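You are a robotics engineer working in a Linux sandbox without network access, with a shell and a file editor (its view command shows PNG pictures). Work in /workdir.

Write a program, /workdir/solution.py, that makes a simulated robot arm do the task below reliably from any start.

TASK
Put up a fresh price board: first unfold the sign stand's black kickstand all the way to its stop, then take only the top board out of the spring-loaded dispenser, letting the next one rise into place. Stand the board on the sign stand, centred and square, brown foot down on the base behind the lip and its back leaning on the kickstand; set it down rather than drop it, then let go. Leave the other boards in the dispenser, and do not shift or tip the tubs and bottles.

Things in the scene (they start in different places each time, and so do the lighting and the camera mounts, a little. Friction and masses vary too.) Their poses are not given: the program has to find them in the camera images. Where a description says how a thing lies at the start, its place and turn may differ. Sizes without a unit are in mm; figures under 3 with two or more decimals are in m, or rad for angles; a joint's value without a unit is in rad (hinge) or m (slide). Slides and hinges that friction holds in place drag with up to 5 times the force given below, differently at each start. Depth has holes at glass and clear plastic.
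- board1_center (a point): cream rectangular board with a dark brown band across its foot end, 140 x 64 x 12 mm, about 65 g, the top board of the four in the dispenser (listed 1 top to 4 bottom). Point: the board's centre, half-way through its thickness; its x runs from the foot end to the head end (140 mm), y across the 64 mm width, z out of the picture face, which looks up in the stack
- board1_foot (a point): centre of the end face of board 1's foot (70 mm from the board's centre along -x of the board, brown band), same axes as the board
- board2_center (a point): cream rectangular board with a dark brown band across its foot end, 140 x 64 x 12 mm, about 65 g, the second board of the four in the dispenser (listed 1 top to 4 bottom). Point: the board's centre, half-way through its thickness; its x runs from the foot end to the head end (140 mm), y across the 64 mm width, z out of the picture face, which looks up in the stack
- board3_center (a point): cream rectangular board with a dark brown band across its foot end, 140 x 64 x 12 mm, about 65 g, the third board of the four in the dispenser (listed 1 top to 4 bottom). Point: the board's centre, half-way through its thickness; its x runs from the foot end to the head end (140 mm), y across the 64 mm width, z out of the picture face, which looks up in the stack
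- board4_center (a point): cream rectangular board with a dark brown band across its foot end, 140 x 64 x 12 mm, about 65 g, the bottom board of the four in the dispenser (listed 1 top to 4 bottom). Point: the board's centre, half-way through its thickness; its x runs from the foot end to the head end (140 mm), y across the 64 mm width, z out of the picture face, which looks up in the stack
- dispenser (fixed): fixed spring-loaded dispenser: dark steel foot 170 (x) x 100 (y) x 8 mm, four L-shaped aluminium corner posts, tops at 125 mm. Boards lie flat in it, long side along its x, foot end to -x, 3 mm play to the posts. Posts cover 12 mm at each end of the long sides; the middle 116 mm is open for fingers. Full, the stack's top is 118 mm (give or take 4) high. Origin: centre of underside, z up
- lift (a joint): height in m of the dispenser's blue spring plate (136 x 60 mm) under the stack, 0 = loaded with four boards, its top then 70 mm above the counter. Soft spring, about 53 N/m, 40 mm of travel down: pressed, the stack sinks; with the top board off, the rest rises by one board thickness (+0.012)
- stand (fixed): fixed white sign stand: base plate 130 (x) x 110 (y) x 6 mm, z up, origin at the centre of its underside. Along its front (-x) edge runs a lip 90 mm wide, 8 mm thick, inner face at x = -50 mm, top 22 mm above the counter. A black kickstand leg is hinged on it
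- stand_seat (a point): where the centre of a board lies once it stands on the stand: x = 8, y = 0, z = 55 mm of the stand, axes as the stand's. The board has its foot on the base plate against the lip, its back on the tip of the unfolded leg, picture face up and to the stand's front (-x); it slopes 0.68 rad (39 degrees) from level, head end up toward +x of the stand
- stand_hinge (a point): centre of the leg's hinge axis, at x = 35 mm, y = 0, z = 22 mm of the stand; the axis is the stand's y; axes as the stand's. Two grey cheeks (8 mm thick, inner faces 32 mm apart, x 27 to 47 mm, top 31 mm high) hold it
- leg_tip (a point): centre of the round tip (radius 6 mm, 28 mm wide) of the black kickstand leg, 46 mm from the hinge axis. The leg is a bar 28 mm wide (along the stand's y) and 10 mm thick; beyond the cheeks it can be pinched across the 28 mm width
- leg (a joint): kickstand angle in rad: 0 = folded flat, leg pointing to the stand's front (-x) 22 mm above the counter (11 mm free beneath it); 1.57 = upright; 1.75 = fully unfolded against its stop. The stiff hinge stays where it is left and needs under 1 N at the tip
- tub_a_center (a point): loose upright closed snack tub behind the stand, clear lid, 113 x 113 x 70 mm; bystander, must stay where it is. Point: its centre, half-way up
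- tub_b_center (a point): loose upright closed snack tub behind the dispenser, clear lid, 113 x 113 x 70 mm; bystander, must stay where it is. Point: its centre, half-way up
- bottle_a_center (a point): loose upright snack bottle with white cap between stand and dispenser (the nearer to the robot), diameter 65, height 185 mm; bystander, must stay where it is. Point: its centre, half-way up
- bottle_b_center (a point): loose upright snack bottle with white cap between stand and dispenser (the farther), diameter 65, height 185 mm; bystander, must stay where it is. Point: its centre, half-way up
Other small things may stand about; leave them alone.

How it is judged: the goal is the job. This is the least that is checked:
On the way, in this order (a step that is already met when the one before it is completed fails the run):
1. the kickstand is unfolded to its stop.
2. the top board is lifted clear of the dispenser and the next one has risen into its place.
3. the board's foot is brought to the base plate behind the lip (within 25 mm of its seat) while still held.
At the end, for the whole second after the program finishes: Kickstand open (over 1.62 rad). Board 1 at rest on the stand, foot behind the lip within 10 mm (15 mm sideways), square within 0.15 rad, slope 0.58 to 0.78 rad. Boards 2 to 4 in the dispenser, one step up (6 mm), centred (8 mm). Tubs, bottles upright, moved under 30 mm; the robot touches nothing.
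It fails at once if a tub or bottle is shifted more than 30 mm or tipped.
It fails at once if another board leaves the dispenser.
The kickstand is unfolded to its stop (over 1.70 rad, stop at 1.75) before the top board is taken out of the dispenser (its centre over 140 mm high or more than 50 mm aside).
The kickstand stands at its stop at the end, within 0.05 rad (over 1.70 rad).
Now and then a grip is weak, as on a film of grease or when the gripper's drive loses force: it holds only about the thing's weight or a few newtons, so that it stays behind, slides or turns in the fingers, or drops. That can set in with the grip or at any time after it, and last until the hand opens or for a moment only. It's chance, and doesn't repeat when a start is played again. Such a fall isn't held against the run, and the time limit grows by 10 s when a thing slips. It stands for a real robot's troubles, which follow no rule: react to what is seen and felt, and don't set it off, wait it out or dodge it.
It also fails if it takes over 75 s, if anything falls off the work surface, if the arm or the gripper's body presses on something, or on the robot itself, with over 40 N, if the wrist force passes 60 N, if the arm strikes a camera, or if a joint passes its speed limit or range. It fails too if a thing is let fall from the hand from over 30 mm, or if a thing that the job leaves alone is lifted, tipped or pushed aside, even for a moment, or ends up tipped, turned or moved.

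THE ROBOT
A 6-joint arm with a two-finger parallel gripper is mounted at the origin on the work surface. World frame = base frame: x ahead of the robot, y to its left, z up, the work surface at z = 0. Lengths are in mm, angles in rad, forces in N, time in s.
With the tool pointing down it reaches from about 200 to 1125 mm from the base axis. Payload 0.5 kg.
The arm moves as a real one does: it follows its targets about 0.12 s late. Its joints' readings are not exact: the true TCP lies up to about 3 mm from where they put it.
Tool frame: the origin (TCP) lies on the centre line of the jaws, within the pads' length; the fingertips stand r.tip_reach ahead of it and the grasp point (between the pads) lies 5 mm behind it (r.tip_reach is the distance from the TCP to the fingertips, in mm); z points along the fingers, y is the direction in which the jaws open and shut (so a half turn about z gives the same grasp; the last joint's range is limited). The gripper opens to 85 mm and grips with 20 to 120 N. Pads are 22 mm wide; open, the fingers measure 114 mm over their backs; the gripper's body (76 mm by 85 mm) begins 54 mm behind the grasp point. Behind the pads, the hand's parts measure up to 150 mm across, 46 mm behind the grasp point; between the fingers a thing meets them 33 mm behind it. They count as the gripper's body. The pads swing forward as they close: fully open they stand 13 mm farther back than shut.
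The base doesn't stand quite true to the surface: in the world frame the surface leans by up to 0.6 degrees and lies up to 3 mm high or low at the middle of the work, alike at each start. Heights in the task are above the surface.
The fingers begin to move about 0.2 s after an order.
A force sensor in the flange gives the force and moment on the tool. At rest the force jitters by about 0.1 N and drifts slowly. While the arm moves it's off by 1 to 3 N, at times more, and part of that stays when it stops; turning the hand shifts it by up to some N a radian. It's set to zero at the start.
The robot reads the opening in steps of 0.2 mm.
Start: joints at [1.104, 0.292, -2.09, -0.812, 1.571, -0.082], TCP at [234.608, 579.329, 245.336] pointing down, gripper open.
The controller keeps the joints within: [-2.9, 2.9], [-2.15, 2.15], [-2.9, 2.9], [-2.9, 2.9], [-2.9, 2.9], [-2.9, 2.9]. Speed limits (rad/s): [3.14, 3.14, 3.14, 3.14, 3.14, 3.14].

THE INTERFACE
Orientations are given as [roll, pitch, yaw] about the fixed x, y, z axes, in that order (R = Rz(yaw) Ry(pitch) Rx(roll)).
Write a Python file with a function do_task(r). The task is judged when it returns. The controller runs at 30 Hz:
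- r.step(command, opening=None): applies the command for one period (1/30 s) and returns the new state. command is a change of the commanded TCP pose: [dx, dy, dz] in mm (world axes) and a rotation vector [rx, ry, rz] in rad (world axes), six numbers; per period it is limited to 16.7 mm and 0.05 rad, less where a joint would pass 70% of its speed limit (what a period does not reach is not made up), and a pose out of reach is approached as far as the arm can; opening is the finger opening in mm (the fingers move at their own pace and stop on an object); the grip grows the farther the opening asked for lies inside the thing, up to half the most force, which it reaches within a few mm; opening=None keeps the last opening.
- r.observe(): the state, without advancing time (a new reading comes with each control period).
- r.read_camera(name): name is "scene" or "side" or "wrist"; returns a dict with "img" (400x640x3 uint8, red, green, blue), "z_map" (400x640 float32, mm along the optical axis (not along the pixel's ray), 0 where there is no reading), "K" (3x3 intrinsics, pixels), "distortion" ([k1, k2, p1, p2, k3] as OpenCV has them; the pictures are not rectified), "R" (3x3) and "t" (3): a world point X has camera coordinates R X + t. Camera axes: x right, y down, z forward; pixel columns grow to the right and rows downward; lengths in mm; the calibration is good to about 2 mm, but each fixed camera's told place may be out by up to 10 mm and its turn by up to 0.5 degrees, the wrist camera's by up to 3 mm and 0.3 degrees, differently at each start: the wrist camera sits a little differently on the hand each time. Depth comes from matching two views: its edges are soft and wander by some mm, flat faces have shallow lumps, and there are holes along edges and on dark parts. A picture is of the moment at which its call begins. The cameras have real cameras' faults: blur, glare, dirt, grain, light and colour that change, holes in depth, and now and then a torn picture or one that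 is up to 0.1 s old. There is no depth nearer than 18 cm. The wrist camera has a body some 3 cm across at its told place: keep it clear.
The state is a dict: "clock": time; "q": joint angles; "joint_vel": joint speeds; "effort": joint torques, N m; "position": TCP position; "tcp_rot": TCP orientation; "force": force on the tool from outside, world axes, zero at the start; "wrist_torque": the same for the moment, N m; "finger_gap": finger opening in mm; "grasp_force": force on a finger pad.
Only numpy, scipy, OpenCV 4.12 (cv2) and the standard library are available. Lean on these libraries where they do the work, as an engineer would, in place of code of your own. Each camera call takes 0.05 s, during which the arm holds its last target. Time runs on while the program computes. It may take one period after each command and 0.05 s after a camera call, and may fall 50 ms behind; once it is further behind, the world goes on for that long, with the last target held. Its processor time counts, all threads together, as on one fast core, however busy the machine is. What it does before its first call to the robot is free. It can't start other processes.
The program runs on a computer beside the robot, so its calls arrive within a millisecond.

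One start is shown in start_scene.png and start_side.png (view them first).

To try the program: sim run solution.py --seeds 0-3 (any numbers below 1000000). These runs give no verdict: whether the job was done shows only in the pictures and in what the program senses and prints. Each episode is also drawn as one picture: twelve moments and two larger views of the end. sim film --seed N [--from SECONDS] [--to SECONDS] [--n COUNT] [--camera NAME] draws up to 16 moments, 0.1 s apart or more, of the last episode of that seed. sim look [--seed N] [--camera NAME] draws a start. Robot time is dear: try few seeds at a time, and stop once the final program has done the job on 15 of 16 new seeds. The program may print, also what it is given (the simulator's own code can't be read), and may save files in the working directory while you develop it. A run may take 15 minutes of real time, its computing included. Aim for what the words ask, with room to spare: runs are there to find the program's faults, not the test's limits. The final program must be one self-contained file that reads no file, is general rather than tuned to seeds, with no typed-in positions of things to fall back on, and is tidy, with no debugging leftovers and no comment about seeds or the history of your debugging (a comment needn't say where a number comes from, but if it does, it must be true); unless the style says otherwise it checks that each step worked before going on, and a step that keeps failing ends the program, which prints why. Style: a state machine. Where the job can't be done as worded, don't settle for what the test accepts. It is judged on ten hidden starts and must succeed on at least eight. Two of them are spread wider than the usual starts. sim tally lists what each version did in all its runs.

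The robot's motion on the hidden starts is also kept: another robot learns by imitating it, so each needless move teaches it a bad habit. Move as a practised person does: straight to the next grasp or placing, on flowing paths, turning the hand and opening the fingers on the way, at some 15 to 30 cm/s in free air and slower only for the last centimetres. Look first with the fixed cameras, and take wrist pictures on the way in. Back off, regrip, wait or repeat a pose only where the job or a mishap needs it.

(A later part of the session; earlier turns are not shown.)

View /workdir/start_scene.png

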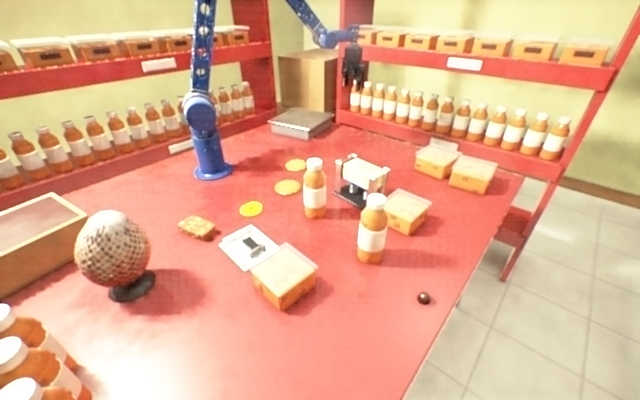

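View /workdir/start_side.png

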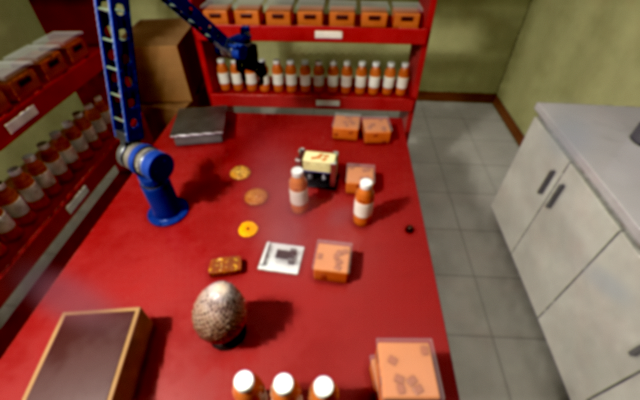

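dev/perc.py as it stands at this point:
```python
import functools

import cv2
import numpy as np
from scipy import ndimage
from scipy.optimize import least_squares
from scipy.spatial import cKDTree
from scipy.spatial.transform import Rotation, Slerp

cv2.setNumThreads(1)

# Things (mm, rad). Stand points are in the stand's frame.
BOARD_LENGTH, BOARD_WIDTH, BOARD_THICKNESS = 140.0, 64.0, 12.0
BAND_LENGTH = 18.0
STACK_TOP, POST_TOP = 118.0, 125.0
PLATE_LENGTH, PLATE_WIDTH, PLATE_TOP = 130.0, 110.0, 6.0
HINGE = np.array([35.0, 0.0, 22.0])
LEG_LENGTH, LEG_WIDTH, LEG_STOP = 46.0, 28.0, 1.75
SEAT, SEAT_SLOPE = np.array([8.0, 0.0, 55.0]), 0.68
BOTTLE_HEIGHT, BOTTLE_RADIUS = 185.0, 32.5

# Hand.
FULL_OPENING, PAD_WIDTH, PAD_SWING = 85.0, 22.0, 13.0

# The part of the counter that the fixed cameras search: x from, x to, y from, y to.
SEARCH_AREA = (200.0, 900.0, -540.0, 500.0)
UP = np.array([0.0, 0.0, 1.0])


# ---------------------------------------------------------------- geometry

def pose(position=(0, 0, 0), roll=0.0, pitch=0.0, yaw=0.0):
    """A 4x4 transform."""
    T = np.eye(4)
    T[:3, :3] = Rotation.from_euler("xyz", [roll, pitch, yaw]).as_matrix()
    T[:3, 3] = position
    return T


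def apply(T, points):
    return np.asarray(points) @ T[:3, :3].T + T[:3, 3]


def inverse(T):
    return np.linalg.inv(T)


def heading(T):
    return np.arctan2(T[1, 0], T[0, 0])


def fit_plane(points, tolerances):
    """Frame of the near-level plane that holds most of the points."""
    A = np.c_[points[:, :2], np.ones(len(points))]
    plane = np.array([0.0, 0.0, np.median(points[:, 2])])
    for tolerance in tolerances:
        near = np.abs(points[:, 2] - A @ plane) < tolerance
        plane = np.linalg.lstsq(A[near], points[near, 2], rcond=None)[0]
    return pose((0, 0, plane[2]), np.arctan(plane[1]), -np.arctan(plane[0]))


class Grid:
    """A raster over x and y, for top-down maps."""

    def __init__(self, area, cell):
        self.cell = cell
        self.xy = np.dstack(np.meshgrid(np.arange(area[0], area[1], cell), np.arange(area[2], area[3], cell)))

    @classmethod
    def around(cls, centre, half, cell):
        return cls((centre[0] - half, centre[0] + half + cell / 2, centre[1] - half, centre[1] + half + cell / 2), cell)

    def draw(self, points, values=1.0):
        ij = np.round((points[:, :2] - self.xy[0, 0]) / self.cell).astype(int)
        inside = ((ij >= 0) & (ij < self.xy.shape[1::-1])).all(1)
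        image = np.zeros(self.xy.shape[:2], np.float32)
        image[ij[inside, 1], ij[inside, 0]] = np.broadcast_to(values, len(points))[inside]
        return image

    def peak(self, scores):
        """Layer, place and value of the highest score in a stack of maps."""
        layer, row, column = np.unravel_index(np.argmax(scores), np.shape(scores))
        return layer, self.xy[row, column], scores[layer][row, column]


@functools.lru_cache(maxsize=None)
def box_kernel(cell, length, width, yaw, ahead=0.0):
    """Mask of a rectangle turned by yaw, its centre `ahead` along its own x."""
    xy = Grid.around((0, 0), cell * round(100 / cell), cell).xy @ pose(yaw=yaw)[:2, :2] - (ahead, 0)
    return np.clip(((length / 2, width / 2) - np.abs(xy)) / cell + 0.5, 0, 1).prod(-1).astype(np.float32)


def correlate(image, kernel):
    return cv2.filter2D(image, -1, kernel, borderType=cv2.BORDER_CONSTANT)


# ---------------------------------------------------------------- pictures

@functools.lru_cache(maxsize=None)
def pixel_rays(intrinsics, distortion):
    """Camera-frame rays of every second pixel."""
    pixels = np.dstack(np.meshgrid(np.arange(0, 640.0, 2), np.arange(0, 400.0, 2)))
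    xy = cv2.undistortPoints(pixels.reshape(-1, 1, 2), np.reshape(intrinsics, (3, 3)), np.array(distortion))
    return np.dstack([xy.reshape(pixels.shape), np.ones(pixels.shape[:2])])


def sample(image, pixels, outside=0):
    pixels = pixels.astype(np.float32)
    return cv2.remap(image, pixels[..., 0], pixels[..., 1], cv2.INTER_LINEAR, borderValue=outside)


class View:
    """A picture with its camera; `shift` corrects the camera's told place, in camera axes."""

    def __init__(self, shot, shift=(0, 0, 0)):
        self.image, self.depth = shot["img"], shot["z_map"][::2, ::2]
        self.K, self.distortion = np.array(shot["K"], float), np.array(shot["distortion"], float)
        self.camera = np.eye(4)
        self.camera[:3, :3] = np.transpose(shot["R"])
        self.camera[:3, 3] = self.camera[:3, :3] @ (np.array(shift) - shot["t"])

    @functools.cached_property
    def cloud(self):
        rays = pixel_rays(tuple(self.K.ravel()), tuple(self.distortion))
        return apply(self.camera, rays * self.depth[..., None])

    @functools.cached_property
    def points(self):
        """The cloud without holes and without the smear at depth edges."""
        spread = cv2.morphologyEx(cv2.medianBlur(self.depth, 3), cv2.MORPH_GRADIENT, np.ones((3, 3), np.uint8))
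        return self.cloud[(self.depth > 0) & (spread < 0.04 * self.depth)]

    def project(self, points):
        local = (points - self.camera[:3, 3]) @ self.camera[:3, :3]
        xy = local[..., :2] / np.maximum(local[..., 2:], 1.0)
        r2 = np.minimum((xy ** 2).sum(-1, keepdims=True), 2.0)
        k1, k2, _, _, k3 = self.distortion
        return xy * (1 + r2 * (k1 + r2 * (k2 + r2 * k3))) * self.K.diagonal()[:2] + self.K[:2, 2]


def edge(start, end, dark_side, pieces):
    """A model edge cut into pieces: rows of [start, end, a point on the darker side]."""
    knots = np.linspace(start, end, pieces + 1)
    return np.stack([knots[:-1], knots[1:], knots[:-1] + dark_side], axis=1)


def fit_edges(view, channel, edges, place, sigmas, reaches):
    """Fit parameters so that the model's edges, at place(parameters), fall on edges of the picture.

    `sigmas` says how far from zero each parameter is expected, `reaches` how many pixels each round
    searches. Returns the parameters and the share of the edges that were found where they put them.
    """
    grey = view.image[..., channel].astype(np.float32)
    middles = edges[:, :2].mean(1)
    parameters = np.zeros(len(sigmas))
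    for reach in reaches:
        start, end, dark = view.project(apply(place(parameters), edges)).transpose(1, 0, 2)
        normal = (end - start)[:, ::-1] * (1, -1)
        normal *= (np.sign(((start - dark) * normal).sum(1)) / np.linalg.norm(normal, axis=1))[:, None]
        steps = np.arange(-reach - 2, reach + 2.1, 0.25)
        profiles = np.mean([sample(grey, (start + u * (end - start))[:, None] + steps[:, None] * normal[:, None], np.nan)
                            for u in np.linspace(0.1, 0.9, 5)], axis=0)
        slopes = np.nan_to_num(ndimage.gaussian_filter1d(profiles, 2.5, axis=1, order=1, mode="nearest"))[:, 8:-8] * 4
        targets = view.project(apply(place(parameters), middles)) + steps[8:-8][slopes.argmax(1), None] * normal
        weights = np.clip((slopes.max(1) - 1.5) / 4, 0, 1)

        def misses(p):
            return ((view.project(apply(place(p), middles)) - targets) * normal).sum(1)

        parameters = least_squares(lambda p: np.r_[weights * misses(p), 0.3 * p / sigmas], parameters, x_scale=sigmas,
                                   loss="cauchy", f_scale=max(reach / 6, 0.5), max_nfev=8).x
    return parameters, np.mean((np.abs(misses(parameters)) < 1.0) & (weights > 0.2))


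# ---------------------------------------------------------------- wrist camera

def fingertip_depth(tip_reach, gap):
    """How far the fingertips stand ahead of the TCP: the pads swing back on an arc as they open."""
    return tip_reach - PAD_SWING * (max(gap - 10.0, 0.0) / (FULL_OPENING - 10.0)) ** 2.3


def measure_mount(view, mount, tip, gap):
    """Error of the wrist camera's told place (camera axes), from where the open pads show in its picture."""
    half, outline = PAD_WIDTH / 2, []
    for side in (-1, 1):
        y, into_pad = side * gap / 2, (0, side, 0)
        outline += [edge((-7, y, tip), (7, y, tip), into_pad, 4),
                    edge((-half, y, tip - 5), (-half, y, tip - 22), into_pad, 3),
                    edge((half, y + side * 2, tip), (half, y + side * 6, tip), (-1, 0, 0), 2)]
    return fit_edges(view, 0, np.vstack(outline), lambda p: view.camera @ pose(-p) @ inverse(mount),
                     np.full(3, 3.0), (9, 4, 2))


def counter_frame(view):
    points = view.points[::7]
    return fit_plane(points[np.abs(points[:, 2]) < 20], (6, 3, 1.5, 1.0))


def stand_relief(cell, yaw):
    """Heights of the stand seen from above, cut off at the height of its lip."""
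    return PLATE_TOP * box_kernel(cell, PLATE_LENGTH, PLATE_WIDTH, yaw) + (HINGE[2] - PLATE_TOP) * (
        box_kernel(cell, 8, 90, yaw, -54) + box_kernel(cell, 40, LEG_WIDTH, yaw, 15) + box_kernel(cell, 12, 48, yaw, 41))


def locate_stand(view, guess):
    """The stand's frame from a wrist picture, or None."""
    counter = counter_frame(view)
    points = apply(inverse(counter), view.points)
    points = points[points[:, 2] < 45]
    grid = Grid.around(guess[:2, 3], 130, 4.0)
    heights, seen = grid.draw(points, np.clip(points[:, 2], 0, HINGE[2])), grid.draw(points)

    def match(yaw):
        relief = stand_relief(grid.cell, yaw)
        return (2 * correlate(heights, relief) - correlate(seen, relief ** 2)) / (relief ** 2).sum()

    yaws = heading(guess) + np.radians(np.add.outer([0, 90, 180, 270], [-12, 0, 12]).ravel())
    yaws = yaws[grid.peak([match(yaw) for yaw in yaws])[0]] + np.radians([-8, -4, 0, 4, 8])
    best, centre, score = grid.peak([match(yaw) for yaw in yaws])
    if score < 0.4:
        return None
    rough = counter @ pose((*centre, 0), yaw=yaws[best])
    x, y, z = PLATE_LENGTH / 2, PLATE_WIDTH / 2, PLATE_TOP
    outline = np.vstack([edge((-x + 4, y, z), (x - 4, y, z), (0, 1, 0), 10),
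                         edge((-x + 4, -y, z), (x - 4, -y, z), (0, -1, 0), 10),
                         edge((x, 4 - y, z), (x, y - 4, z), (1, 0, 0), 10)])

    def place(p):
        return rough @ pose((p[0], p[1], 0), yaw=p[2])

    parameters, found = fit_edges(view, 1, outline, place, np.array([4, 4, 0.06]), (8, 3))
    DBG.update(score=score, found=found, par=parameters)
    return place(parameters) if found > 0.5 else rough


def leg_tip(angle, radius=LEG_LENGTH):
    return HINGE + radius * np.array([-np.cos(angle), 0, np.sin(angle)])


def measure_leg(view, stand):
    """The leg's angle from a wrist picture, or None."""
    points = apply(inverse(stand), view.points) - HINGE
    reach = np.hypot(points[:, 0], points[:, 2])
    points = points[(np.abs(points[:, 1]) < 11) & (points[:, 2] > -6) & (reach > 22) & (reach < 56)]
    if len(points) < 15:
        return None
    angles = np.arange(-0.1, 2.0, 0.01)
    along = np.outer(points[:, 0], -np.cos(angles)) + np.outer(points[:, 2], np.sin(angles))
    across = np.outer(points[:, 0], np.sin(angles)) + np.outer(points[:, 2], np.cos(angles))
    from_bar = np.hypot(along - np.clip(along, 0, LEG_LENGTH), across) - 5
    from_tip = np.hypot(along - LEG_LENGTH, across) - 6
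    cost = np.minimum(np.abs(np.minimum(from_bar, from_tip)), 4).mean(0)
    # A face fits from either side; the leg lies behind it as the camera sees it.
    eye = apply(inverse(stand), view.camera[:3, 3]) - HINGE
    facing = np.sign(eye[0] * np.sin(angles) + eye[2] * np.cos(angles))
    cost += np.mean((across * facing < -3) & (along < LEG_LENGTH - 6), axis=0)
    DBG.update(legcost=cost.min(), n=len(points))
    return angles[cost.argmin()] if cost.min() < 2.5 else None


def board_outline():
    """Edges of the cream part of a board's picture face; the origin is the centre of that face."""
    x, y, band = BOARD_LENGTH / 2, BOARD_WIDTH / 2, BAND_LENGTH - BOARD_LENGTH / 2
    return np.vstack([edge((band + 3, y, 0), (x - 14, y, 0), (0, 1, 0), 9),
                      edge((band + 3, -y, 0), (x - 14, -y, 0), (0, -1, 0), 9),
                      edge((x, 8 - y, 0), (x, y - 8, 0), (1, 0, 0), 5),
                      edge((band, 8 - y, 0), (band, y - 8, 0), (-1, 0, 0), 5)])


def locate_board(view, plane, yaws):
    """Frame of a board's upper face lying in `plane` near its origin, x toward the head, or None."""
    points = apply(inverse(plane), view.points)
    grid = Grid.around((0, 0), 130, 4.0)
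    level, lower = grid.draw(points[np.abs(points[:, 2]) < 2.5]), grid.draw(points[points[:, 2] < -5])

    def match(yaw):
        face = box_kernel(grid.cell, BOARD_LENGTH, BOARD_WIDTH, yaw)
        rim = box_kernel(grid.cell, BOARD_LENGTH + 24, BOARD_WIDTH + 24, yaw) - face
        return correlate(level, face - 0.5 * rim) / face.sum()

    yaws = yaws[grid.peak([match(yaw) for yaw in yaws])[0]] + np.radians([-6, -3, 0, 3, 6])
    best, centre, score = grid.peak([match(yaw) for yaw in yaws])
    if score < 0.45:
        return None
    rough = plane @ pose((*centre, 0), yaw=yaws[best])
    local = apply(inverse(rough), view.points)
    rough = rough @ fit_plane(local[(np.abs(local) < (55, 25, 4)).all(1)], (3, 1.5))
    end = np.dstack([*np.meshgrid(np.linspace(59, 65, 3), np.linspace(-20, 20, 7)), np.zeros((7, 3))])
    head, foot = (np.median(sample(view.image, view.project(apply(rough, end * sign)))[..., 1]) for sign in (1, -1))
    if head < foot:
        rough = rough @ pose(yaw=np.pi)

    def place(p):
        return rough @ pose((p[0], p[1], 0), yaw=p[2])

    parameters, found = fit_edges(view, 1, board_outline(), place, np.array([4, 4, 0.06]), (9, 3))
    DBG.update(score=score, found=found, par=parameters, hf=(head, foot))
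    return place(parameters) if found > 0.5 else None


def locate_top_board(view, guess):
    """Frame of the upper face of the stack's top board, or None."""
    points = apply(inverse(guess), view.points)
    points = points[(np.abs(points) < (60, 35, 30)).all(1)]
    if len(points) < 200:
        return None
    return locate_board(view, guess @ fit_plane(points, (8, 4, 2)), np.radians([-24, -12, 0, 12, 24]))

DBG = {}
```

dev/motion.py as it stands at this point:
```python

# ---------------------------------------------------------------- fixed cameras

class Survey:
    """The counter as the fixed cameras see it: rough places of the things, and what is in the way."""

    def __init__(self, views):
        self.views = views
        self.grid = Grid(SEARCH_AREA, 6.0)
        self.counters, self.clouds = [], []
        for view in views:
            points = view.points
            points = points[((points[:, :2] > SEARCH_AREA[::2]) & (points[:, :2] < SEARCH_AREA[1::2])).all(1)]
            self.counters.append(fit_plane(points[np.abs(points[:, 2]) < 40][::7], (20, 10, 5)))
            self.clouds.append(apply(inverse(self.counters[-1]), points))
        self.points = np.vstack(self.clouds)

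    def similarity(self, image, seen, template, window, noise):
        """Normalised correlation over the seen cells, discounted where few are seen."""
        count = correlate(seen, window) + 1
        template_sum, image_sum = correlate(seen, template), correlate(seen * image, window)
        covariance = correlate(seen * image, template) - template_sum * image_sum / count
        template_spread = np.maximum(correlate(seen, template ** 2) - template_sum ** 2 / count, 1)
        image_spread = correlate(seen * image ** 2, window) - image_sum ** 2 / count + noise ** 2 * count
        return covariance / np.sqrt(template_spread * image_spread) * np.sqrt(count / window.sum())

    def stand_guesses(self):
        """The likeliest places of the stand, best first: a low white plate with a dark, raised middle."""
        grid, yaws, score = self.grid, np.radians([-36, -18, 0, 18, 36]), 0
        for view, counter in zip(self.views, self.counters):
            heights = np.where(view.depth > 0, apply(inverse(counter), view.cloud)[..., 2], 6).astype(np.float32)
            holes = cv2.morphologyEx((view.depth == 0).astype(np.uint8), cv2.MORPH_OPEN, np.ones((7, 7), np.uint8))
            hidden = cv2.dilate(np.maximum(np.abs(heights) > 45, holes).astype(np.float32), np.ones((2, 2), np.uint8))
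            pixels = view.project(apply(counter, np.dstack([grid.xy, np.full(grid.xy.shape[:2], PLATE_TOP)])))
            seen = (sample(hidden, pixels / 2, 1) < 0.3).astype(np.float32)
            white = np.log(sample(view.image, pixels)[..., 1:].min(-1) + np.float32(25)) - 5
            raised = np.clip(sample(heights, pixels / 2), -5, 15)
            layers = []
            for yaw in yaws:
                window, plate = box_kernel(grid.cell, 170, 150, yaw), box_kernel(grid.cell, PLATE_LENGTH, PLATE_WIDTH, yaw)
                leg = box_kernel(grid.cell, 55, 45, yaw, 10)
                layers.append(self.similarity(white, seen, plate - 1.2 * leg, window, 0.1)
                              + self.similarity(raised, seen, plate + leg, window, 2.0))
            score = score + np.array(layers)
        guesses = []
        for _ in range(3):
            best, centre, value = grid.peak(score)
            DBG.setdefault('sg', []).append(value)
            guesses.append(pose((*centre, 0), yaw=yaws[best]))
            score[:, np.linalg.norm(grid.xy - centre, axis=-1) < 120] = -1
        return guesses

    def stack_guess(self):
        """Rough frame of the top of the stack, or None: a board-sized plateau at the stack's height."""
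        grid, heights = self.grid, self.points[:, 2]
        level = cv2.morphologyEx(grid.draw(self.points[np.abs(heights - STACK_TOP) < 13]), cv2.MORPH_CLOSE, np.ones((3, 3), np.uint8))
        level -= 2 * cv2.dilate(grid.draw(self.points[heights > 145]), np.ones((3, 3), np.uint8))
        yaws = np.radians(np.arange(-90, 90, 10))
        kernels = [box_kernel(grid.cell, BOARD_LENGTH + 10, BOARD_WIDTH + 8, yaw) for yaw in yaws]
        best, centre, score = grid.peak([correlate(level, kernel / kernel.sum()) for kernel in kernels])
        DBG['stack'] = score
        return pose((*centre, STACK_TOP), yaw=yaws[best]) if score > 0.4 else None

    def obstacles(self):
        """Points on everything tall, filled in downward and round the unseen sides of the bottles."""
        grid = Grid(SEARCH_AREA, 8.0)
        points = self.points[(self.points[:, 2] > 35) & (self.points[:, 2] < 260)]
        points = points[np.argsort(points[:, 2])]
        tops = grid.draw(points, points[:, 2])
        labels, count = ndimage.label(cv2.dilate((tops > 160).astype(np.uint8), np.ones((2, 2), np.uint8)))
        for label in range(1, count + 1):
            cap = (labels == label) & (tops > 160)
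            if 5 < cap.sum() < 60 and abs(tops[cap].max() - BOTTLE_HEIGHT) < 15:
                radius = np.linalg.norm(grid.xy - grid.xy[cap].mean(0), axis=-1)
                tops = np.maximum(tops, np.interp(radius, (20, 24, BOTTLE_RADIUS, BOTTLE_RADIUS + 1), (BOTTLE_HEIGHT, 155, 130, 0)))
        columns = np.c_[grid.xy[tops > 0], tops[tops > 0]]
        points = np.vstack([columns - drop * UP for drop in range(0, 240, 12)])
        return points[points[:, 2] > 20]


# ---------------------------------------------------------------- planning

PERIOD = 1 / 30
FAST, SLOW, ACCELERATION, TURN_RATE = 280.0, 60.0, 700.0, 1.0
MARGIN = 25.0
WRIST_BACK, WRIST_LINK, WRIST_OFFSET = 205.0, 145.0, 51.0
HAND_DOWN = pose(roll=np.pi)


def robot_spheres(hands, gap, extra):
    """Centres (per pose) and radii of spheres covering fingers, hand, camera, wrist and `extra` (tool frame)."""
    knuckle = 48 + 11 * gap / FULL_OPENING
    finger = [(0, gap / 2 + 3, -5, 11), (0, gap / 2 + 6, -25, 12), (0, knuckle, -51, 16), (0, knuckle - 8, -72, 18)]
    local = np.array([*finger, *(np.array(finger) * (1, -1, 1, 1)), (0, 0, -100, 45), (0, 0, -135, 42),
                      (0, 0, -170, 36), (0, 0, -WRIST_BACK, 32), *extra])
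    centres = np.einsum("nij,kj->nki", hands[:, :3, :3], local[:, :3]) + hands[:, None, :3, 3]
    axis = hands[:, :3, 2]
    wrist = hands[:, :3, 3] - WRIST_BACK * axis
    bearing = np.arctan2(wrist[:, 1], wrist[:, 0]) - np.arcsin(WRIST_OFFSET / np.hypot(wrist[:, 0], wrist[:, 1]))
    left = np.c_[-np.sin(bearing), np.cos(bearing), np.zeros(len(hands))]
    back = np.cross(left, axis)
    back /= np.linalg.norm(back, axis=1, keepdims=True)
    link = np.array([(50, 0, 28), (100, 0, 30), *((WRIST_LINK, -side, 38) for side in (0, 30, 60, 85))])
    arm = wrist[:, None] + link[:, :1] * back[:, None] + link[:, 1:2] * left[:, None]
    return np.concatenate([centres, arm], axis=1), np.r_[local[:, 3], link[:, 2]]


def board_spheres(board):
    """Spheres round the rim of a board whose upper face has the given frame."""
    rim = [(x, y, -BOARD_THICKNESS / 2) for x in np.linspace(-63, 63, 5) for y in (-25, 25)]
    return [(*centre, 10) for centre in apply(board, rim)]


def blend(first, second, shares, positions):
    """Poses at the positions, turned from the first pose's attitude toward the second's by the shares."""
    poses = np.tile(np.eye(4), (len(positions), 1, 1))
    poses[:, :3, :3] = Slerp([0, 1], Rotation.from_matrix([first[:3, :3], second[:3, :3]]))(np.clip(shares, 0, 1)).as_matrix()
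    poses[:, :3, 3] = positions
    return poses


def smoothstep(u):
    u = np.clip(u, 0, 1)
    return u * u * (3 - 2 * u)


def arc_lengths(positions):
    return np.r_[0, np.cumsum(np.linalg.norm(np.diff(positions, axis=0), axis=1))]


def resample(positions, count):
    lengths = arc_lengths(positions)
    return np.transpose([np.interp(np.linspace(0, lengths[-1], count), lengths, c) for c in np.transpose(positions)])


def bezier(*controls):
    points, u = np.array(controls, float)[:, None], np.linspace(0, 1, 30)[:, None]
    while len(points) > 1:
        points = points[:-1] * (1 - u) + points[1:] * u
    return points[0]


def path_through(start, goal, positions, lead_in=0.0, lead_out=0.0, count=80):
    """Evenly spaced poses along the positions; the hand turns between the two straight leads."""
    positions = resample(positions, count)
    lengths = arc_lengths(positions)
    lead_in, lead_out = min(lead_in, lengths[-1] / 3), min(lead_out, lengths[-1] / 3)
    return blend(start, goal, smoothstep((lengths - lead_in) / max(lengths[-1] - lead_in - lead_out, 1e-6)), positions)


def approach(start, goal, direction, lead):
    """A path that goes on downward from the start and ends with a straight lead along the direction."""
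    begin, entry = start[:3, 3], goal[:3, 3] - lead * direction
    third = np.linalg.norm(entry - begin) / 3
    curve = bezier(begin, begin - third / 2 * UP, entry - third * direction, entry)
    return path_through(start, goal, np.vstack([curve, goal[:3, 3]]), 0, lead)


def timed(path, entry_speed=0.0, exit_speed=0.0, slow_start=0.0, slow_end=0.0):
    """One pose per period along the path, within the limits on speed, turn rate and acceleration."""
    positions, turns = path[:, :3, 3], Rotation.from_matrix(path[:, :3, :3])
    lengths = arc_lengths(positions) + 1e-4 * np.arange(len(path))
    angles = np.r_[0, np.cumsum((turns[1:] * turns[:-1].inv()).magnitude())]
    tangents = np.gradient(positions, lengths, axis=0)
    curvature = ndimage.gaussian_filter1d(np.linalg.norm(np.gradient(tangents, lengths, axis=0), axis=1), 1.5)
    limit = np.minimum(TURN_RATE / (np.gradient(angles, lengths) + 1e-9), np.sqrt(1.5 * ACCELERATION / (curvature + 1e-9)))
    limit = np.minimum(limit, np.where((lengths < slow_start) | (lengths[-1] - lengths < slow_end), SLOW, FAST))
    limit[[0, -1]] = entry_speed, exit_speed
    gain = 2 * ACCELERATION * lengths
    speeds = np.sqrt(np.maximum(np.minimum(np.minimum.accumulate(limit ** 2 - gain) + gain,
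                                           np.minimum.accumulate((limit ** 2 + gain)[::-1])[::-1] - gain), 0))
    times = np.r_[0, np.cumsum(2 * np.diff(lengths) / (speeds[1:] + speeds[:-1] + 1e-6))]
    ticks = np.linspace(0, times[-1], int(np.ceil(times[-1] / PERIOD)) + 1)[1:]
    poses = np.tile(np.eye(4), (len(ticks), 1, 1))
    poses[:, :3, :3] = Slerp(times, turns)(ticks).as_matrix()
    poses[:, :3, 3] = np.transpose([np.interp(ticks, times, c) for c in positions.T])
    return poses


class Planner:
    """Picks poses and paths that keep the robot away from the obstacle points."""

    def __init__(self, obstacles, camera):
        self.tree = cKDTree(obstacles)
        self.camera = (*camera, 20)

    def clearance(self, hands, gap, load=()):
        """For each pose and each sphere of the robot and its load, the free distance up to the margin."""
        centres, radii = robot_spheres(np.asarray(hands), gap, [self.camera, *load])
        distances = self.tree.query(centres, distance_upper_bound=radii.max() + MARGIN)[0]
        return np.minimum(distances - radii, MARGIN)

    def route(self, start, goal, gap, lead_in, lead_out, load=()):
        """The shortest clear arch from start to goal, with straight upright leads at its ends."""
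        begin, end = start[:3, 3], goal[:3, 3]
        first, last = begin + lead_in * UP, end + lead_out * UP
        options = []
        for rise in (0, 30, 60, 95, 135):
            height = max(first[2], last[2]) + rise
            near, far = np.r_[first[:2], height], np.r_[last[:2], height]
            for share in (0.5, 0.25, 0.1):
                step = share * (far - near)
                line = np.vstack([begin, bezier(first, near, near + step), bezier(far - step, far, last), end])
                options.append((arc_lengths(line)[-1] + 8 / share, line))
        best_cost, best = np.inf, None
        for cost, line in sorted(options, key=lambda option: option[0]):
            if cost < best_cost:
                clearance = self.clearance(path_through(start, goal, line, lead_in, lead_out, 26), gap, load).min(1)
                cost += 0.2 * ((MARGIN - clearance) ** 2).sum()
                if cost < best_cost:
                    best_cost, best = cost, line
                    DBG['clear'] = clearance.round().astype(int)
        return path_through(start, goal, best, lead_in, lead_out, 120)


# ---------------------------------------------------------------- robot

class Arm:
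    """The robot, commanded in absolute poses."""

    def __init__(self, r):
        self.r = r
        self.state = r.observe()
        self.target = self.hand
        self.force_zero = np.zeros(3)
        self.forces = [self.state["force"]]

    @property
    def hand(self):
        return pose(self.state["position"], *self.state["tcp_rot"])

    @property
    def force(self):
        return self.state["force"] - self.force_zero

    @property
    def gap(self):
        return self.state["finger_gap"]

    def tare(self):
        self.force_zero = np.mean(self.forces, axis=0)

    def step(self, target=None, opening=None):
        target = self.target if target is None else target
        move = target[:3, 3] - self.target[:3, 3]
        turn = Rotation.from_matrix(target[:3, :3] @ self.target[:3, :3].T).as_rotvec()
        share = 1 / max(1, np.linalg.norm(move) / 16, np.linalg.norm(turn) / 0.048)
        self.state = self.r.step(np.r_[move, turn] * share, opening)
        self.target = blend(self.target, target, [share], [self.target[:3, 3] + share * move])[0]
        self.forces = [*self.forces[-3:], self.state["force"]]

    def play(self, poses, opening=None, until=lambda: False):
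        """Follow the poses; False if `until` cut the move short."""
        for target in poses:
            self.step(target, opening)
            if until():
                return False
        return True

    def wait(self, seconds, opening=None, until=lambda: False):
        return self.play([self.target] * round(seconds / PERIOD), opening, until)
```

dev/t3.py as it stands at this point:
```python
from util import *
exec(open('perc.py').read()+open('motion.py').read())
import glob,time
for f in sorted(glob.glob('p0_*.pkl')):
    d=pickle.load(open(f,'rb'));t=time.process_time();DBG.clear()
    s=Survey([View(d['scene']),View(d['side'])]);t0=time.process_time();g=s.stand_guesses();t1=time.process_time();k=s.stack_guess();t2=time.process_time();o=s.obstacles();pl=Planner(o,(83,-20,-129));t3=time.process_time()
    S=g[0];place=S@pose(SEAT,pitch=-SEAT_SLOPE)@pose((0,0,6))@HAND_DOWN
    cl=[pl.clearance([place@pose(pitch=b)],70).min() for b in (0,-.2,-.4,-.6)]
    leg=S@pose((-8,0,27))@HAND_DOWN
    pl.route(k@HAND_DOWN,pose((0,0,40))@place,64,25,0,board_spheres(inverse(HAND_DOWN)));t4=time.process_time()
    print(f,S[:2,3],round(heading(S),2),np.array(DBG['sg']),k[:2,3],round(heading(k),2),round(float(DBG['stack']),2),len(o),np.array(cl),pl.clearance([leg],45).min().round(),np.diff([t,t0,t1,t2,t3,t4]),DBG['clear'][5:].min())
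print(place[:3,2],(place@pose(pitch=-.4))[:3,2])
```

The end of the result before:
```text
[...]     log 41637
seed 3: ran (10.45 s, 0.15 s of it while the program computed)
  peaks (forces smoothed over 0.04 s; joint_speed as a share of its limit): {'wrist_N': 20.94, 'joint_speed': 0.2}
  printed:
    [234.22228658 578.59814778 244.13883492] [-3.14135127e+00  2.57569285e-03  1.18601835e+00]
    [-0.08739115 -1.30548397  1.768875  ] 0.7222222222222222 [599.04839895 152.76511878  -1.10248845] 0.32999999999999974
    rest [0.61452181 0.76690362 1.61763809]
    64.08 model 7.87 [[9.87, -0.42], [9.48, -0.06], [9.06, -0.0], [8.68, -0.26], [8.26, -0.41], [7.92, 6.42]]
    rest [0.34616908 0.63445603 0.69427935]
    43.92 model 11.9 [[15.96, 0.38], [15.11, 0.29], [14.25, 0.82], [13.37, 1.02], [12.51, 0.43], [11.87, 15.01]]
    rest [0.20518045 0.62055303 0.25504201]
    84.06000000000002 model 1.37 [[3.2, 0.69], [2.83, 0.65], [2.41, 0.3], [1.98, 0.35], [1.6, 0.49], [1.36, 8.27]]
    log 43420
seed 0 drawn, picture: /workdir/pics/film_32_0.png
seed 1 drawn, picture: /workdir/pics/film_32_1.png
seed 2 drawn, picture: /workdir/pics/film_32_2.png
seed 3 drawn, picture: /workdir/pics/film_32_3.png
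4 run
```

```bash
cd /workdir/dev; python3 - <<'E'
s=open('perc.py').read()
s=s.replace("""    level, lower = grid.draw(points[np.abs(points[:, 2]) < 2.5]), grid.draw(points[points[:, 2] < -5])
""","""    level = grid.draw(points[np.abs(points[:, 2]) < 2.5])
""")
open('perc.py','w').write(s)
s=open('motion.py').read()
s=s.replace("(self.points[:, 2] > 35)","(self.points[:, 2] > 55)")
s=s.replace("layers.append(self.similarity(white","layers.append(2 * self.similarity(white")
s=s.replace("""        self.force_zero = np.zeros(3)
""","""        self.velocity = np.zeros(3)
        self.force_zero = np.zeros(3)
""")
s=s.replace("""        self.forces = [*self""","""        self.velocity = share * move / PERIOD
        self.forces = [*self""")
s+='''
    def follow(self, path, opening=None, until=lambda: False, **speeds):
        return self.play(timed(path, np.linalg.norm(self.velocity), **speeds), opening, until)

    def brake(self):
        velocity = self.velocity
        periods = int(np.linalg.norm(velocity) / (2 * ACCELERATION * PERIOD)) + 1
        for share in np.linspace(1, 0, periods + 1)[1:]:
            self.step(pose(share * velocity * PERIOD) @ self.target)

    def rebase(self):
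        """At rest in free air: take the pose the arm has settled in as the one commanded."""
        self.target = self.hand
'''
open('motion.py','w').write(s)
E
cat > job.py <<'E'


# ---------------------------------------------------------------- the job

LOOK_HEIGHT = 205.0
LEG_OPENING, LEG_GRIP = 46.0, 26.5
PINCH_RADIUS = 43.0
BOARD_OPENING, BOARD_GRIP, BOARD_RELEASE = 80.0, 56.0, 75.0
GRIP_DEPTH = 8.5
TRIES = 4


class GiveUp(Exception):
    pass


class Job:
    """A state machine: each state is a method that returns the next state."""

    def __init__(self, r):
        self.r, self.arm = r, Arm(r)
        self.failures = {}
        self.mount_errors = []

    def run(self):
        state = self.survey_counter
        while state:
            print(f"{self.arm.state['clock']:.2f} {state.__name__}", DBG); DBG.clear()
            state = state()

    def retry(self, reason, state):
        self.failures[reason] = self.failures.get(reason, 0) + 1
        if self.failures[reason] >= TRIES:
            raise GiveUp(reason)
        print(f"Trying again: {reason}.")
        self.arm.brake()
        return state

    def look(self):
        """A wrist picture, its camera corrected by what the open pads have shown so far."""
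        shot = self.r.read_camera("wrist")
        if self.arm.gap > FULL_OPENING - 1:
            error, found = measure_mount(View(shot), self.mount, fingertip_depth(self.r.tip_reach, self.arm.gap), self.arm.gap)
            if found > 0.6:
                self.mount_errors.append(error)
        return View(shot, np.median(self.mount_errors, axis=0) if self.mount_errors else np.zeros(3))

    def route_to_look(self, place, lead_in=0.0):
        goal = pose((*place[:2, 3], LOOK_HEIGHT), yaw=heading(place)) @ HAND_DOWN
        return timed(self.planner.route(self.arm.target, goal, FULL_OPENING, lead_in, 5), np.linalg.norm(self.arm.velocity), SLOW)

    def survey_counter(self):
        self.mount = inverse(self.arm.hand) @ View(self.r.read_camera("wrist")).camera
        self.survey = Survey([View(self.r.read_camera(name)) for name in ("scene", "side")])
        self.stack = self.survey.stack_guess()
        if self.stack is None:
            return self.retry("the fixed cameras do not show the dispenser", self.survey_counter)
        self.stand_guesses = self.survey.stand_guesses()
        self.planner = Planner(self.survey.obstacles(), self.mount[:3, 3])
        return self.go_to_stand

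    def go_to_stand(self):
        self.arm.play(self.route_to_look(self.stand_guesses[0]), FULL_OPENING)
        return self.find_stand

    def find_stand(self):
        for _ in range(2):
            view = self.look()
            self.stand = locate_stand(view, self.stand_guesses[0])
            self.leg = None if self.stand is None else measure_leg(view, self.stand)
            if self.leg is not None:
                print(self.stand[:3, 3], heading(self.stand), self.leg)
                return self.pinch_leg
        self.stand_guesses.append(self.stand_guesses.pop(0))
        return self.retry("the wrist camera does not show the stand", self.go_to_stand)

    def hand_on_leg(self, angle):
        """The upright hand with its fingertips just below the end of the leg."""
        tip = fingertip_depth(self.r.tip_reach, LEG_WIDTH)
        return self.stand @ pose(leg_tip(angle, PINCH_RADIUS) + (tip - 9) * UP) @ HAND_DOWN

    def pinch_leg(self):
        arm = self.arm
        arm.follow(approach(arm.target, self.hand_on_leg(self.leg), -UP, 35), LEG_OPENING, slow_end=8)
        arm.wait(0.2, LEG_GRIP)
        arm.tare()
        for _ in range(20):
            arm.step(self.giving_way(arm.target, self.stand[:3, 1]))
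            if arm.gap < LEG_WIDTH + 1.5 and arm.state["grasp_force"] > 3:
                return self.swing_leg
        return self.swing_leg

    def giving_way(self, target, *directions):
        return pose(sum(d * np.clip(0.01 * (self.arm.force @ d), -0.3, 0.3) for d in directions)) @ target

    def swing_leg(self):
        arm, angle, rate = self.arm, self.leg, 0.0
        while angle < LEG_STOP + 0.25:
            rate = min(rate + 0.25, np.interp(angle, (LEG_STOP - 0.45, LEG_STOP - 0.05), (1.8, 0.45)))
            step = self.hand_on_leg(angle + rate * PERIOD)[:3, 3] - self.hand_on_leg(angle)[:3, 3]
            angle += rate * PERIOD
            onward = step / np.linalg.norm(step)
            across = self.stand[:3, 1]
            arm.step(self.giving_way(pose(step) @ arm.target, across, np.cross(onward, across)))
            print(f"{angle:.2f} {arm.force @ onward:.1f} {arm.force @ across:.1f} {arm.force @ np.cross(onward, across):.1f} {arm.gap:.1f} {arm.state['grasp_force']:.0f}", end=" | ")
            if angle > LEG_STOP - 0.1 and arm.force @ onward < -14:
                break
        arm.step(pose(-2 * step) @ arm.target, LEG_OPENING)
        arm.wait(0.6, until=lambda: arm.gap > LEG_WIDTH + 5)
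        arm.rebase()
        return self.check_leg

    def check_leg(self):
        arm = self.arm
        way = self.route_to_look(self.stack, 60)
        high = np.argmax(way[:, 2, 3] > 150)
        arm.play(way[:high])
        self.leg = measure_leg(self.look(), self.stand)
        print('leg', self.leg)
        if self.leg is None or self.leg < LEG_STOP - 0.08:
            raise GiveUp("leg")
        middle = (high + len(way)) // 2
        arm.play(way[high:middle])
        arm.play(way[middle:], FULL_OPENING)
        return self.find_top_board

    def find_top_board(self):
        self.board = locate_top_board(self.look(), self.stack)
        if self.board is None:
            return self.retry("the wrist camera does not show the top board", self.find_top_board)
        self.stack = self.board
        print(self.board[:3, 3], heading(self.board), np.round(self.mount_errors, 1))
        return self.grasp_board

    def hand_on_board(self, shift, lean):
        """The hand in the frame of the board's face, leaning toward the head, the pads' lowest corner GRIP_DEPTH deep."""
        depth = GRIP_DEPTH - PAD_WIDTH / 2 * np.sin(abs(lean))
        return pose((shift, 0, -depth), pitch=lean) @ HAND_DOWN @ pose((0, 0, -fingertip_depth(self.r.tip_reach, BOARD_WIDTH)))

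    def seated(self, slope=SEAT_SLOPE, play=0.0):
        """Frame of the board's face with its foot on the plate, `play` behind the lip."""
        foot = (LIP_FACE + BOARD_THICKNESS * np.sin(slope) + play, 0, PLATE_TOP)
        return self.stand @ pose(foot, pitch=-slope) @ pose((BOARD_LENGTH / 2, 0, BOARD_THICKNESS))

    def grasp_board(self):
        arm = self.arm
        options = [(shift, lean) for shift in (0, 20) for lean in (0, 0.2, 0.35, 0.5)]
        def cost(option):
            grip = self.hand_on_board(*option)
            clearance = self.planner.clearance([self.seated() @ grip], BOARD_RELEASE)
            return ((MARGIN - clearance) ** 2).sum() + 100 * option[1] + 2 * option[0]
        option = min(options, key=cost)
        print(option, [round(cost(o)) for o in options])
        self.grip = self.hand_on_board(*option)
        goal = self.board @ self.grip
        arm.follow(approach(arm.target, goal, goal[:3, 2], 25), BOARD_OPENING, slow_end=6)
        arm.wait(0.8, BOARD_GRIP, until=lambda: arm.state["grasp_force"] > 30)
        print(arm.gap, arm.state["grasp_force"], arm.state["position"] - goal[:3, 3])
        return self.carry_board

    def lost_board(self):
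        return self.arm.gap < BOARD_WIDTH - 4

    def carry_board(self):
        arm = self.arm
        goal = pose(45 * UP) @ self.seated(SEAT_SLOPE + 0.03, 2) @ self.grip
        path = self.planner.route(arm.target, goal, BOARD_WIDTH, 30, 30, board_spheres(inverse(self.grip)))
        if not arm.follow(path, until=self.lost_board, exit_speed=2 * SLOW, slow_start=8):
            raise GiveUp("lost")
        self.look()
        return self.set_board_down

    def set_board_down(self):
        arm = self.arm
        goal = self.seated(SEAT_SLOPE + 0.03, 2) @ self.grip
        arm.follow(approach(arm.target, pose(2.5 * UP) @ goal, -UP, 20), exit_speed=15, slow_end=5)
        arm.tare()
        for _ in range(16):
            arm.step(pose(-0.5 * UP) @ arm.target)
            print(f"{(arm.state['position'] - goal[:3, 3])[2]:.1f} {arm.force.round(1)}", end=" | ")
            if arm.force[2] > 3:
                break
        arm.step(pose(0.8 * UP) @ arm.target, BOARD_RELEASE)
        arm.wait(0.6, until=lambda: arm.gap > BOARD_WIDTH + 5)
        return self.check_board

    def check_board(self):
        arm = self.arm
        upright = self.stand @ HAND_DOWN
        goal = blend(arm.target, upright, [0.4], [arm.target[:3, 3] - 45 * arm.target[:3, 2] + 65 * UP])[0]
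        arm.follow(path_through(arm.target, goal, np.array([arm.target[:3, 3], goal[:3, 3]]), 20))
        board = locate_board(self.look(), self.seated(), np.radians([-12, 0, 12]))
        if board is not None:
            T = inverse(self.seated()) @ board
            print(T[:3, 3], Rotation.from_matrix(T[:3, :3]).as_rotvec())
        print(DBG)
        return None


def do_task(r):
    try:
        Job(r).run()
    except GiveUp as reason:
        print(f"Stopped: {reason}.")
E
sed -i 's/^SEAT, SEAT_SLOPE = .*/LIP_FACE, SEAT_SLOPE = -50.0, 0.68/' perc.py; sed -i 's/^import glob,time/import glob,time;SEAT=(8,0,55)/' t3.py; python3 t3.py | cut -c1-140
cat > mk.sh <<'E'
cd /workdir/dev; (cat perc.py motion.py job.py; echo "np.set_printoptions(precision=2,suppress=True,linewidth=200,legacy='1.25')"; cat harness.py) > devsol.py
E
sh mk.sh; cd ..; sim run dev/devsol.py --seeds 0-1
```

```text
p0_0.pkl [596. 162.] -0.31 [2.53 1.6  1.39] [ 596. -264.] 0.0 0.89 4913 [25. 25. 25. 25.] 25.0 [0.03 0.16 0.02 0.   0.02] 25
p0_1.pkl [ 542. -276.] -0.31 [3.72 1.72 1.64] [422. 264.] -0.17 0.84 4647 [25. 25. 25. 25.] 25.0 [0.01 0.16 0.02 0.   0.02] 25
p0_17428.pkl [ 578. -222.] 0.0 [4.   2.23 1.52] [524. 204.] 0.17 0.8 4918 [25. 25. 25. 25.] 25.0 [0.01 0.14 0.02 0.   0.02] 25
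p0_2.pkl [ 506. -102.] 0.0 [3.27 1.53 1.52] [458. 282.] -0.17 0.79 4717 [ 9.28  9.02 10.34 15.12] 14.0 [0.01 0.14 0.02 0.   0.02] 10
p0_21102.pkl [ 560. -306.] -0.31 [3.82 1.84 1.52] [428. 336.] -0.35 0.78 4563 [25. 25. 25. 25.] 25.0 [0.01 0.15 0.02 0.   0.01] 20
p0_29101.pkl [584. 300.] -0.31 [3.38 1.66 1.46] [518. -96.] -0.17 0.9 5076 [25. 25. 25. 25.] 25.0 [0.01 0.14 0.02 0.   0.02] 16
p0_3.pkl [476. 168.] 0.0 [2.7  1.72 1.41] [ 602. -318.] 0.35 0.88 5096 [25. 25. 25. 25.] 25.0 [0.01 0.16 0.02 0.   0.02] 21
p0_37141.pkl [518. 282.] 0.0 [2.61 1.85 1.54] [ 608. -300.] -0.17 0.91 5094 [25. 25. 25. 25.] 25.0 [0.01 0.15 0.02 0.   0.02] 17
p0_37556.pkl [428. 150.] 0.0 [2.85 1.9  1.48] [ 482. -336.] -0.17 0.87 2915 [25. 25. 25. 25.] 25.0 [0.01 0.14 0.02 0.   0.01] 24
p0_39437.pkl [ 518. -354.] 0.0 [4.07 1.55 1.48] [590. 246.] 0.0 0.83 2702 [25. 25. 25. 25.] 25.0 [0.01 0.15 0.02 0.   0.01] 24
p0_4.pkl [ 548. -126.] -0.31 [3.67 1.99 1.67] [674. 192.] -0.17 0.84 4862 [11.32 14.27 17.16 22.38] 21.0 [0.01 0.14 0.02 0.   0.02] 12
p0_42119.pkl [446. 384.] 0.0 [3.21 2.14 1.86] [ 548. -156.] -0.17 0.89 5192 [25. 25. 25. 25.] 25.0 [0.01 0.14 0.02 0.   0.02] 20
p0_5.pkl [650. 180.] -0.31 [2.12 1.77 1.61] [ 590. -276.] -0.17 0.92 5234 [25. 25. 25. 25.] 25.0 [0.01 0.16 0.02 0.   0.02] 16
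p0_57670.pkl [ 638. -138.] 0.0 [3.82 1.79 1.71] [620. 198.] 0.0 0.81 4697 [25. 25. 25. 25.] 25.0 [0.01 0.14 0.02 0.   0.02] 25
p0_59748.pkl [578. 162.] 0.31 [2.84 1.87 1.6 ] [ 530. -108.] -0.17 0.88 5004 [23.13 25.   25.   25.  ] 13.0 [0.01 0.15 0.02 0.   0.02] 25
p0_67192.pkl [482. 336.] 0.0 [2.83 1.95 1.78] [ 560. -216.] 0.17 0.94 5142 [25. 25. 25. 25.] 25.0 [0.01 0.15 0.02 0.   0.01] 25
p0_70157.pkl [596. 192.] 0.31 [3.17 1.78 1.68] [ 566. -210.] -0.17 0.95 5379 [25. 25. 25. 25.] 25.0 [0.01 0.14 0.02 0.   0.02] 20
p0_70214.pkl [506. 282.] 0.31 [2.84 1.79 1.68] [ 584. -252.] 0.17 0.9 5116 [25. 25. 25. 25.] 25.0 [0.01 0.15 0.02 0.   0.02] 21
p0_72281.pkl [ 638. -240.] 0.0 [4.6  1.64 1.46] [548. 360.] -0.17 0.79 4641 [25. 25. 25. 25.] 25.0 [0.01 0.15 0.02 0.   0.01] 19
p0_89871.pkl [ 602. -228.] 0.31 [3.54 1.68 1.44] [620. 120.] -0.17 0.87 5210 [25. 25. 25. 25.] 25.0 [0.01 0.14 0.02 0.   0.02] 25
[ 0.6   0.19 -0.78] [ 0.26  0.09 -0.96]
seed 0: ran (15.56 s, 0.16 s of it while the program computed)
  peaks (forces smoothed over 0.04 s; joint_speed as a share of its limit): {'wrist_N': 34.56, 'joint_speed': 0.66}
  printed:
    0.00 survey_counter {}
    0.00 go_to_stand {'stack': 0.8051044, 'sg': [3.2194085, 1.5903132, 1.475841]}
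    3.31 find_stand {'clear': array([25, 25, 25, 25, 25, 25, 25, 25, 25, 25, 25, 25, 25, 25, 25, 25, 25, 25, 25, 25, 25, 25, 25, 25, 25, 25])}
    [ 511.67 -109.37    1.01] 0.13667984685976906 0.1599999999999999
    3.31 pinch_leg {'score': 0.9062553455020719, 'found': 0.6666666666666666, 'par': array([-0.49, -1.31, -0.  ]), 'legcost': 0.6320614615220225, 'n': 187}
    4.66 swing_leg {}
    0.17 2.8 3.4 -0.9 27.2 31 | 0.18 1.6 3.3 -0.9 27.2 32 | 0.21 1.3 3.0 -0.4 27.2 32 | 0.24 1.6 3.0 -0.3 27.2 32 | 0.28 2.5 3.2 -0.3 27.2 32 | 0.33 3.8 1.7 -3.0 27.2 32 | 0.39 0.9 0.3 -10.4 27.2 31 | 0.45 -3.3 0.4 -15.2 27.2 31 | 0.51 -5.6 0.9 -18.4 27.2 31 | 0.57 -4.8 1.8 -18.3 27.2 31 | 0.63 -5.0 2.3 -17.4 27.2 31 | 0.69 -5.2 1.1 -16.0 27.2 31 | 0.75 -5.8 0.7 -14.3 27.2 31 | 0.81 -6.5 0.3 -12.6 27.2 31 | 0.87 -7.1 -0.2 -11.6 27.2 31 | 0.93 -6.7 -0.9 -9.8 27.2 31 | 0.99 -7.1 -0.9 -7.8 27.2 31 | 1.05 -9.1 -1.2 -4.3 27.2 31 | 1.11 -11.2 -1.0 -1.3 27.2 31 | 1.17 -13.3 -0.3 1.2 27.2 31 | 1.23 -14.3 -0.2 5.2 27.2 32 | 1.29 -17.1 0.4 7.5 27.2 32 | 1.35 -19.5 0.2 11.0 27.2 32 | 1.41 -22.6 0.3 15.0 27.2 33 | 1.46 -24.6 0.5 18.5 27.2 33 | 1.50 -26.8 1.3 21.6 27.2 34 | 1.54 -27.0 3.0 23.3 27.2 34 | 1.57 -27.3 5.1 23.0 27.2 34 | 1.60 -24.0 5.6 20.4 27.2 34 | 1.63 -19.8 5.3 18.1 27.2 34 | 1.65 -16.9 5.0 15.0 27.2 34 | 1.67 -12.9 3.7 9.3 27.2 33 | 1.69 -10.7 3.5 3.2 27.2 33 | 1.70 -8.8 2.6 -0.5 27.2 32 | 1.72 -7.7 2.1 -3.9 27.2 32 | 1.73 -6.4 1.7 -6.5 27.2 32 | 1.75 -6.1 0.6 -8.1 27.2 31 | 1.76 -5.0 0.6 -9.7 27.2 31 | 1.78 -4.1 0.4 -11.9 27.2 31 | 1.79 -5.1 1.3 -9.6 27.2 31 | 1.81 -6.0 2.2 -7.7 27.2 31 | 1.82 -6.4 2.3 -6.8 27.2 31 | 1.84 -6.4 2.8 -6.2 27.2 32 | 1.85 -7.2 3.0 -5.0 27.2 32 | 1.87 -7.6 2.9 -4.6 27.2 32 | 1.88 -7.5 2.5 -4.0 27.2 32 | 1.90 -8.1 2.3 -3.5 27.2 32 | 1.91 -8.4 2.8 -3.1 27.2 32 | 1.93 -8.5 2.7 -2.6 27.2 32 | 1.94 -8.7 3.0 -1.9 27.2 32 | 1.96 -8.1 3.2 -2.0 27.2 32 | 1.97 -8.2 3.1 -1.6 27.2 32 | 1.99 -8.7 3.5 -1.8 27.2 32 | 2.00 -8.5 3.5 -1.1 27.2 32 | 6.72 check_leg {}
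    leg 1.689999999999999
    8.94 find_top_board {'clear': array([25, 25, 25, 25, 25, 25, 25, 25, 25, 25, 25, 25, 25, 25, 25, 25, 25, 25, 25, 25, 25, 25, 25, 25, 25, 25]), 'legcost': 0.27954411846523847, 'n': 135}
    [460.52 292.27 117.33] -0.2877259860665854 [[-0.9 -2.9  0.8]
     [-0.8 -3.1  0.7]]
    8.94 grasp_board {'score': 0.78317285, 'found': 0.6428571428571429, 'par': array([-1.36,  0.41, -0.01]), 'hf': (248.0, 129.0)}
    (0, 0) [31, 64, 91, 89, 95, 99, 88, 91]
    62.82 38.0677056312561 [ 3.27  0.33 -2.77]
    9.99 carry_board {}
    12.56 set_board_down {'clear': array([-5,  5, 25, 25, 25, 25, 25, 25, 25, 25, 25, 25, 25, 25, 25, 25, 25, 25, 25, 25, 25, 25, 25, 25, 25, 22])}
    6.1 [0.1 0.2 0.6] | 4.4 [-0.8  0.3  1.8] | 3.2 [-1.2  0.8  2. ] | 2.2 [-0.9 -0.   3.9] | 13.41 check_board {}
    [-0.97  3.12  0.1 ] [-0.  0. -0.]
    {'score': 0.76607144, 'found': 0.8214285714285714, 'par': array([ 1.03, -2.88, -0.  ]), 'hf': (253.0, 72.0)}
    log 46230
seed 1: ran (6.74 s, 0.16 s of it while the program computed)
  peaks (forces smoothed over 0.04 s; joint_speed as a share of its limit): {'wrist_N': 55.44, 'joint_speed': 0.26}
  printed:
    0.00 survey_counter {}
    0.00 go_to_stand {'stack': 0.900518, 'sg': [2.7467437, 1.5570569, 1.4849577]}
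    2.41 find_stand {'clear': array([25, 25, 25, 25, 25, 25, 25, 25, 25, 25, 25, 25, 25, 25, 25, 25, 25, 25, 25, 25, 25, 25, 25, 25, 25, 25])}
    [474.83 163.51  -0.15] -0.052918499757321935 0.4199999999999998
    2.41 pinch_leg {'score': 0.8918126676914434, 'found': 1.0, 'par': array([0.74, 1.57, 0.02]), 'legcost': 0.5650383356585216, 'n': 207}
    3.73 swing_leg {}
    0.43 3.2 -0.9 3.4 27.2 31 | 0.44 2.5 -0.4 2.7 27.2 32 | 0.47 2.3 -0.6 3.1 27.2 32 | 0.50 2.5 -0.4 3.2 27.2 32 | 0.54 3.6 -0.1 3.7 27.2 32 | 0.59 5.2 2.1 1.5 27.2 32 | 0.65 1.4 3.4 -3.1 27.2 32 | 0.71 -0.8 3.7 -5.2 27.2 32 | 0.77 -5.0 4.4 -10.7 27.2 31 | 0.83 -6.6 5.5 -16.2 27.2 31 | 0.89 -7.2 5.5 -14.5 27.2 31 | 0.95 -7.2 4.9 -12.5 27.2 31 | 1.01 -7.2 5.4 -10.5 27.2 31 | 1.07 -8.5 4.8 -8.7 27.2 31 | 1.13 -9.4 4.9 -7.0 27.2 31 | 1.19 -10.6 4.4 -3.7 27.2 32 | 1.25 -12.7 5.1 -0.6 27.2 32 | 1.31 -15.3 4.3 2.8 27.2 32 | 1.37 -18.2 4.4 5.7 27.2 33 | 1.42 -22.6 3.9 9.9 27.2 33 | 1.47 -26.8 2.7 15.2 27.2 34 | 1.51 -31.3 2.7 18.4 27.2 34 | 1.55 -35.1 3.3 18.1 27.2 34 | 1.58 -38.8 3.0 23.4 27.2 35 | 1.61 -42.7 1.6 26.3 27.2 35 | 1.63 -46.1 1.1 25.5 27.2 36 | 1.66 -47.9 1.2 29.0 27.2 36 | 4.89 check_leg {}
    leg 0.9499999999999994
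    Stopped: leg.
    log 57331
seed 0 drawn, picture: /workdir/pics/film_34_0.png
seed 1 drawn, picture: /workdir/pics/film_34_1.png
2 run
```

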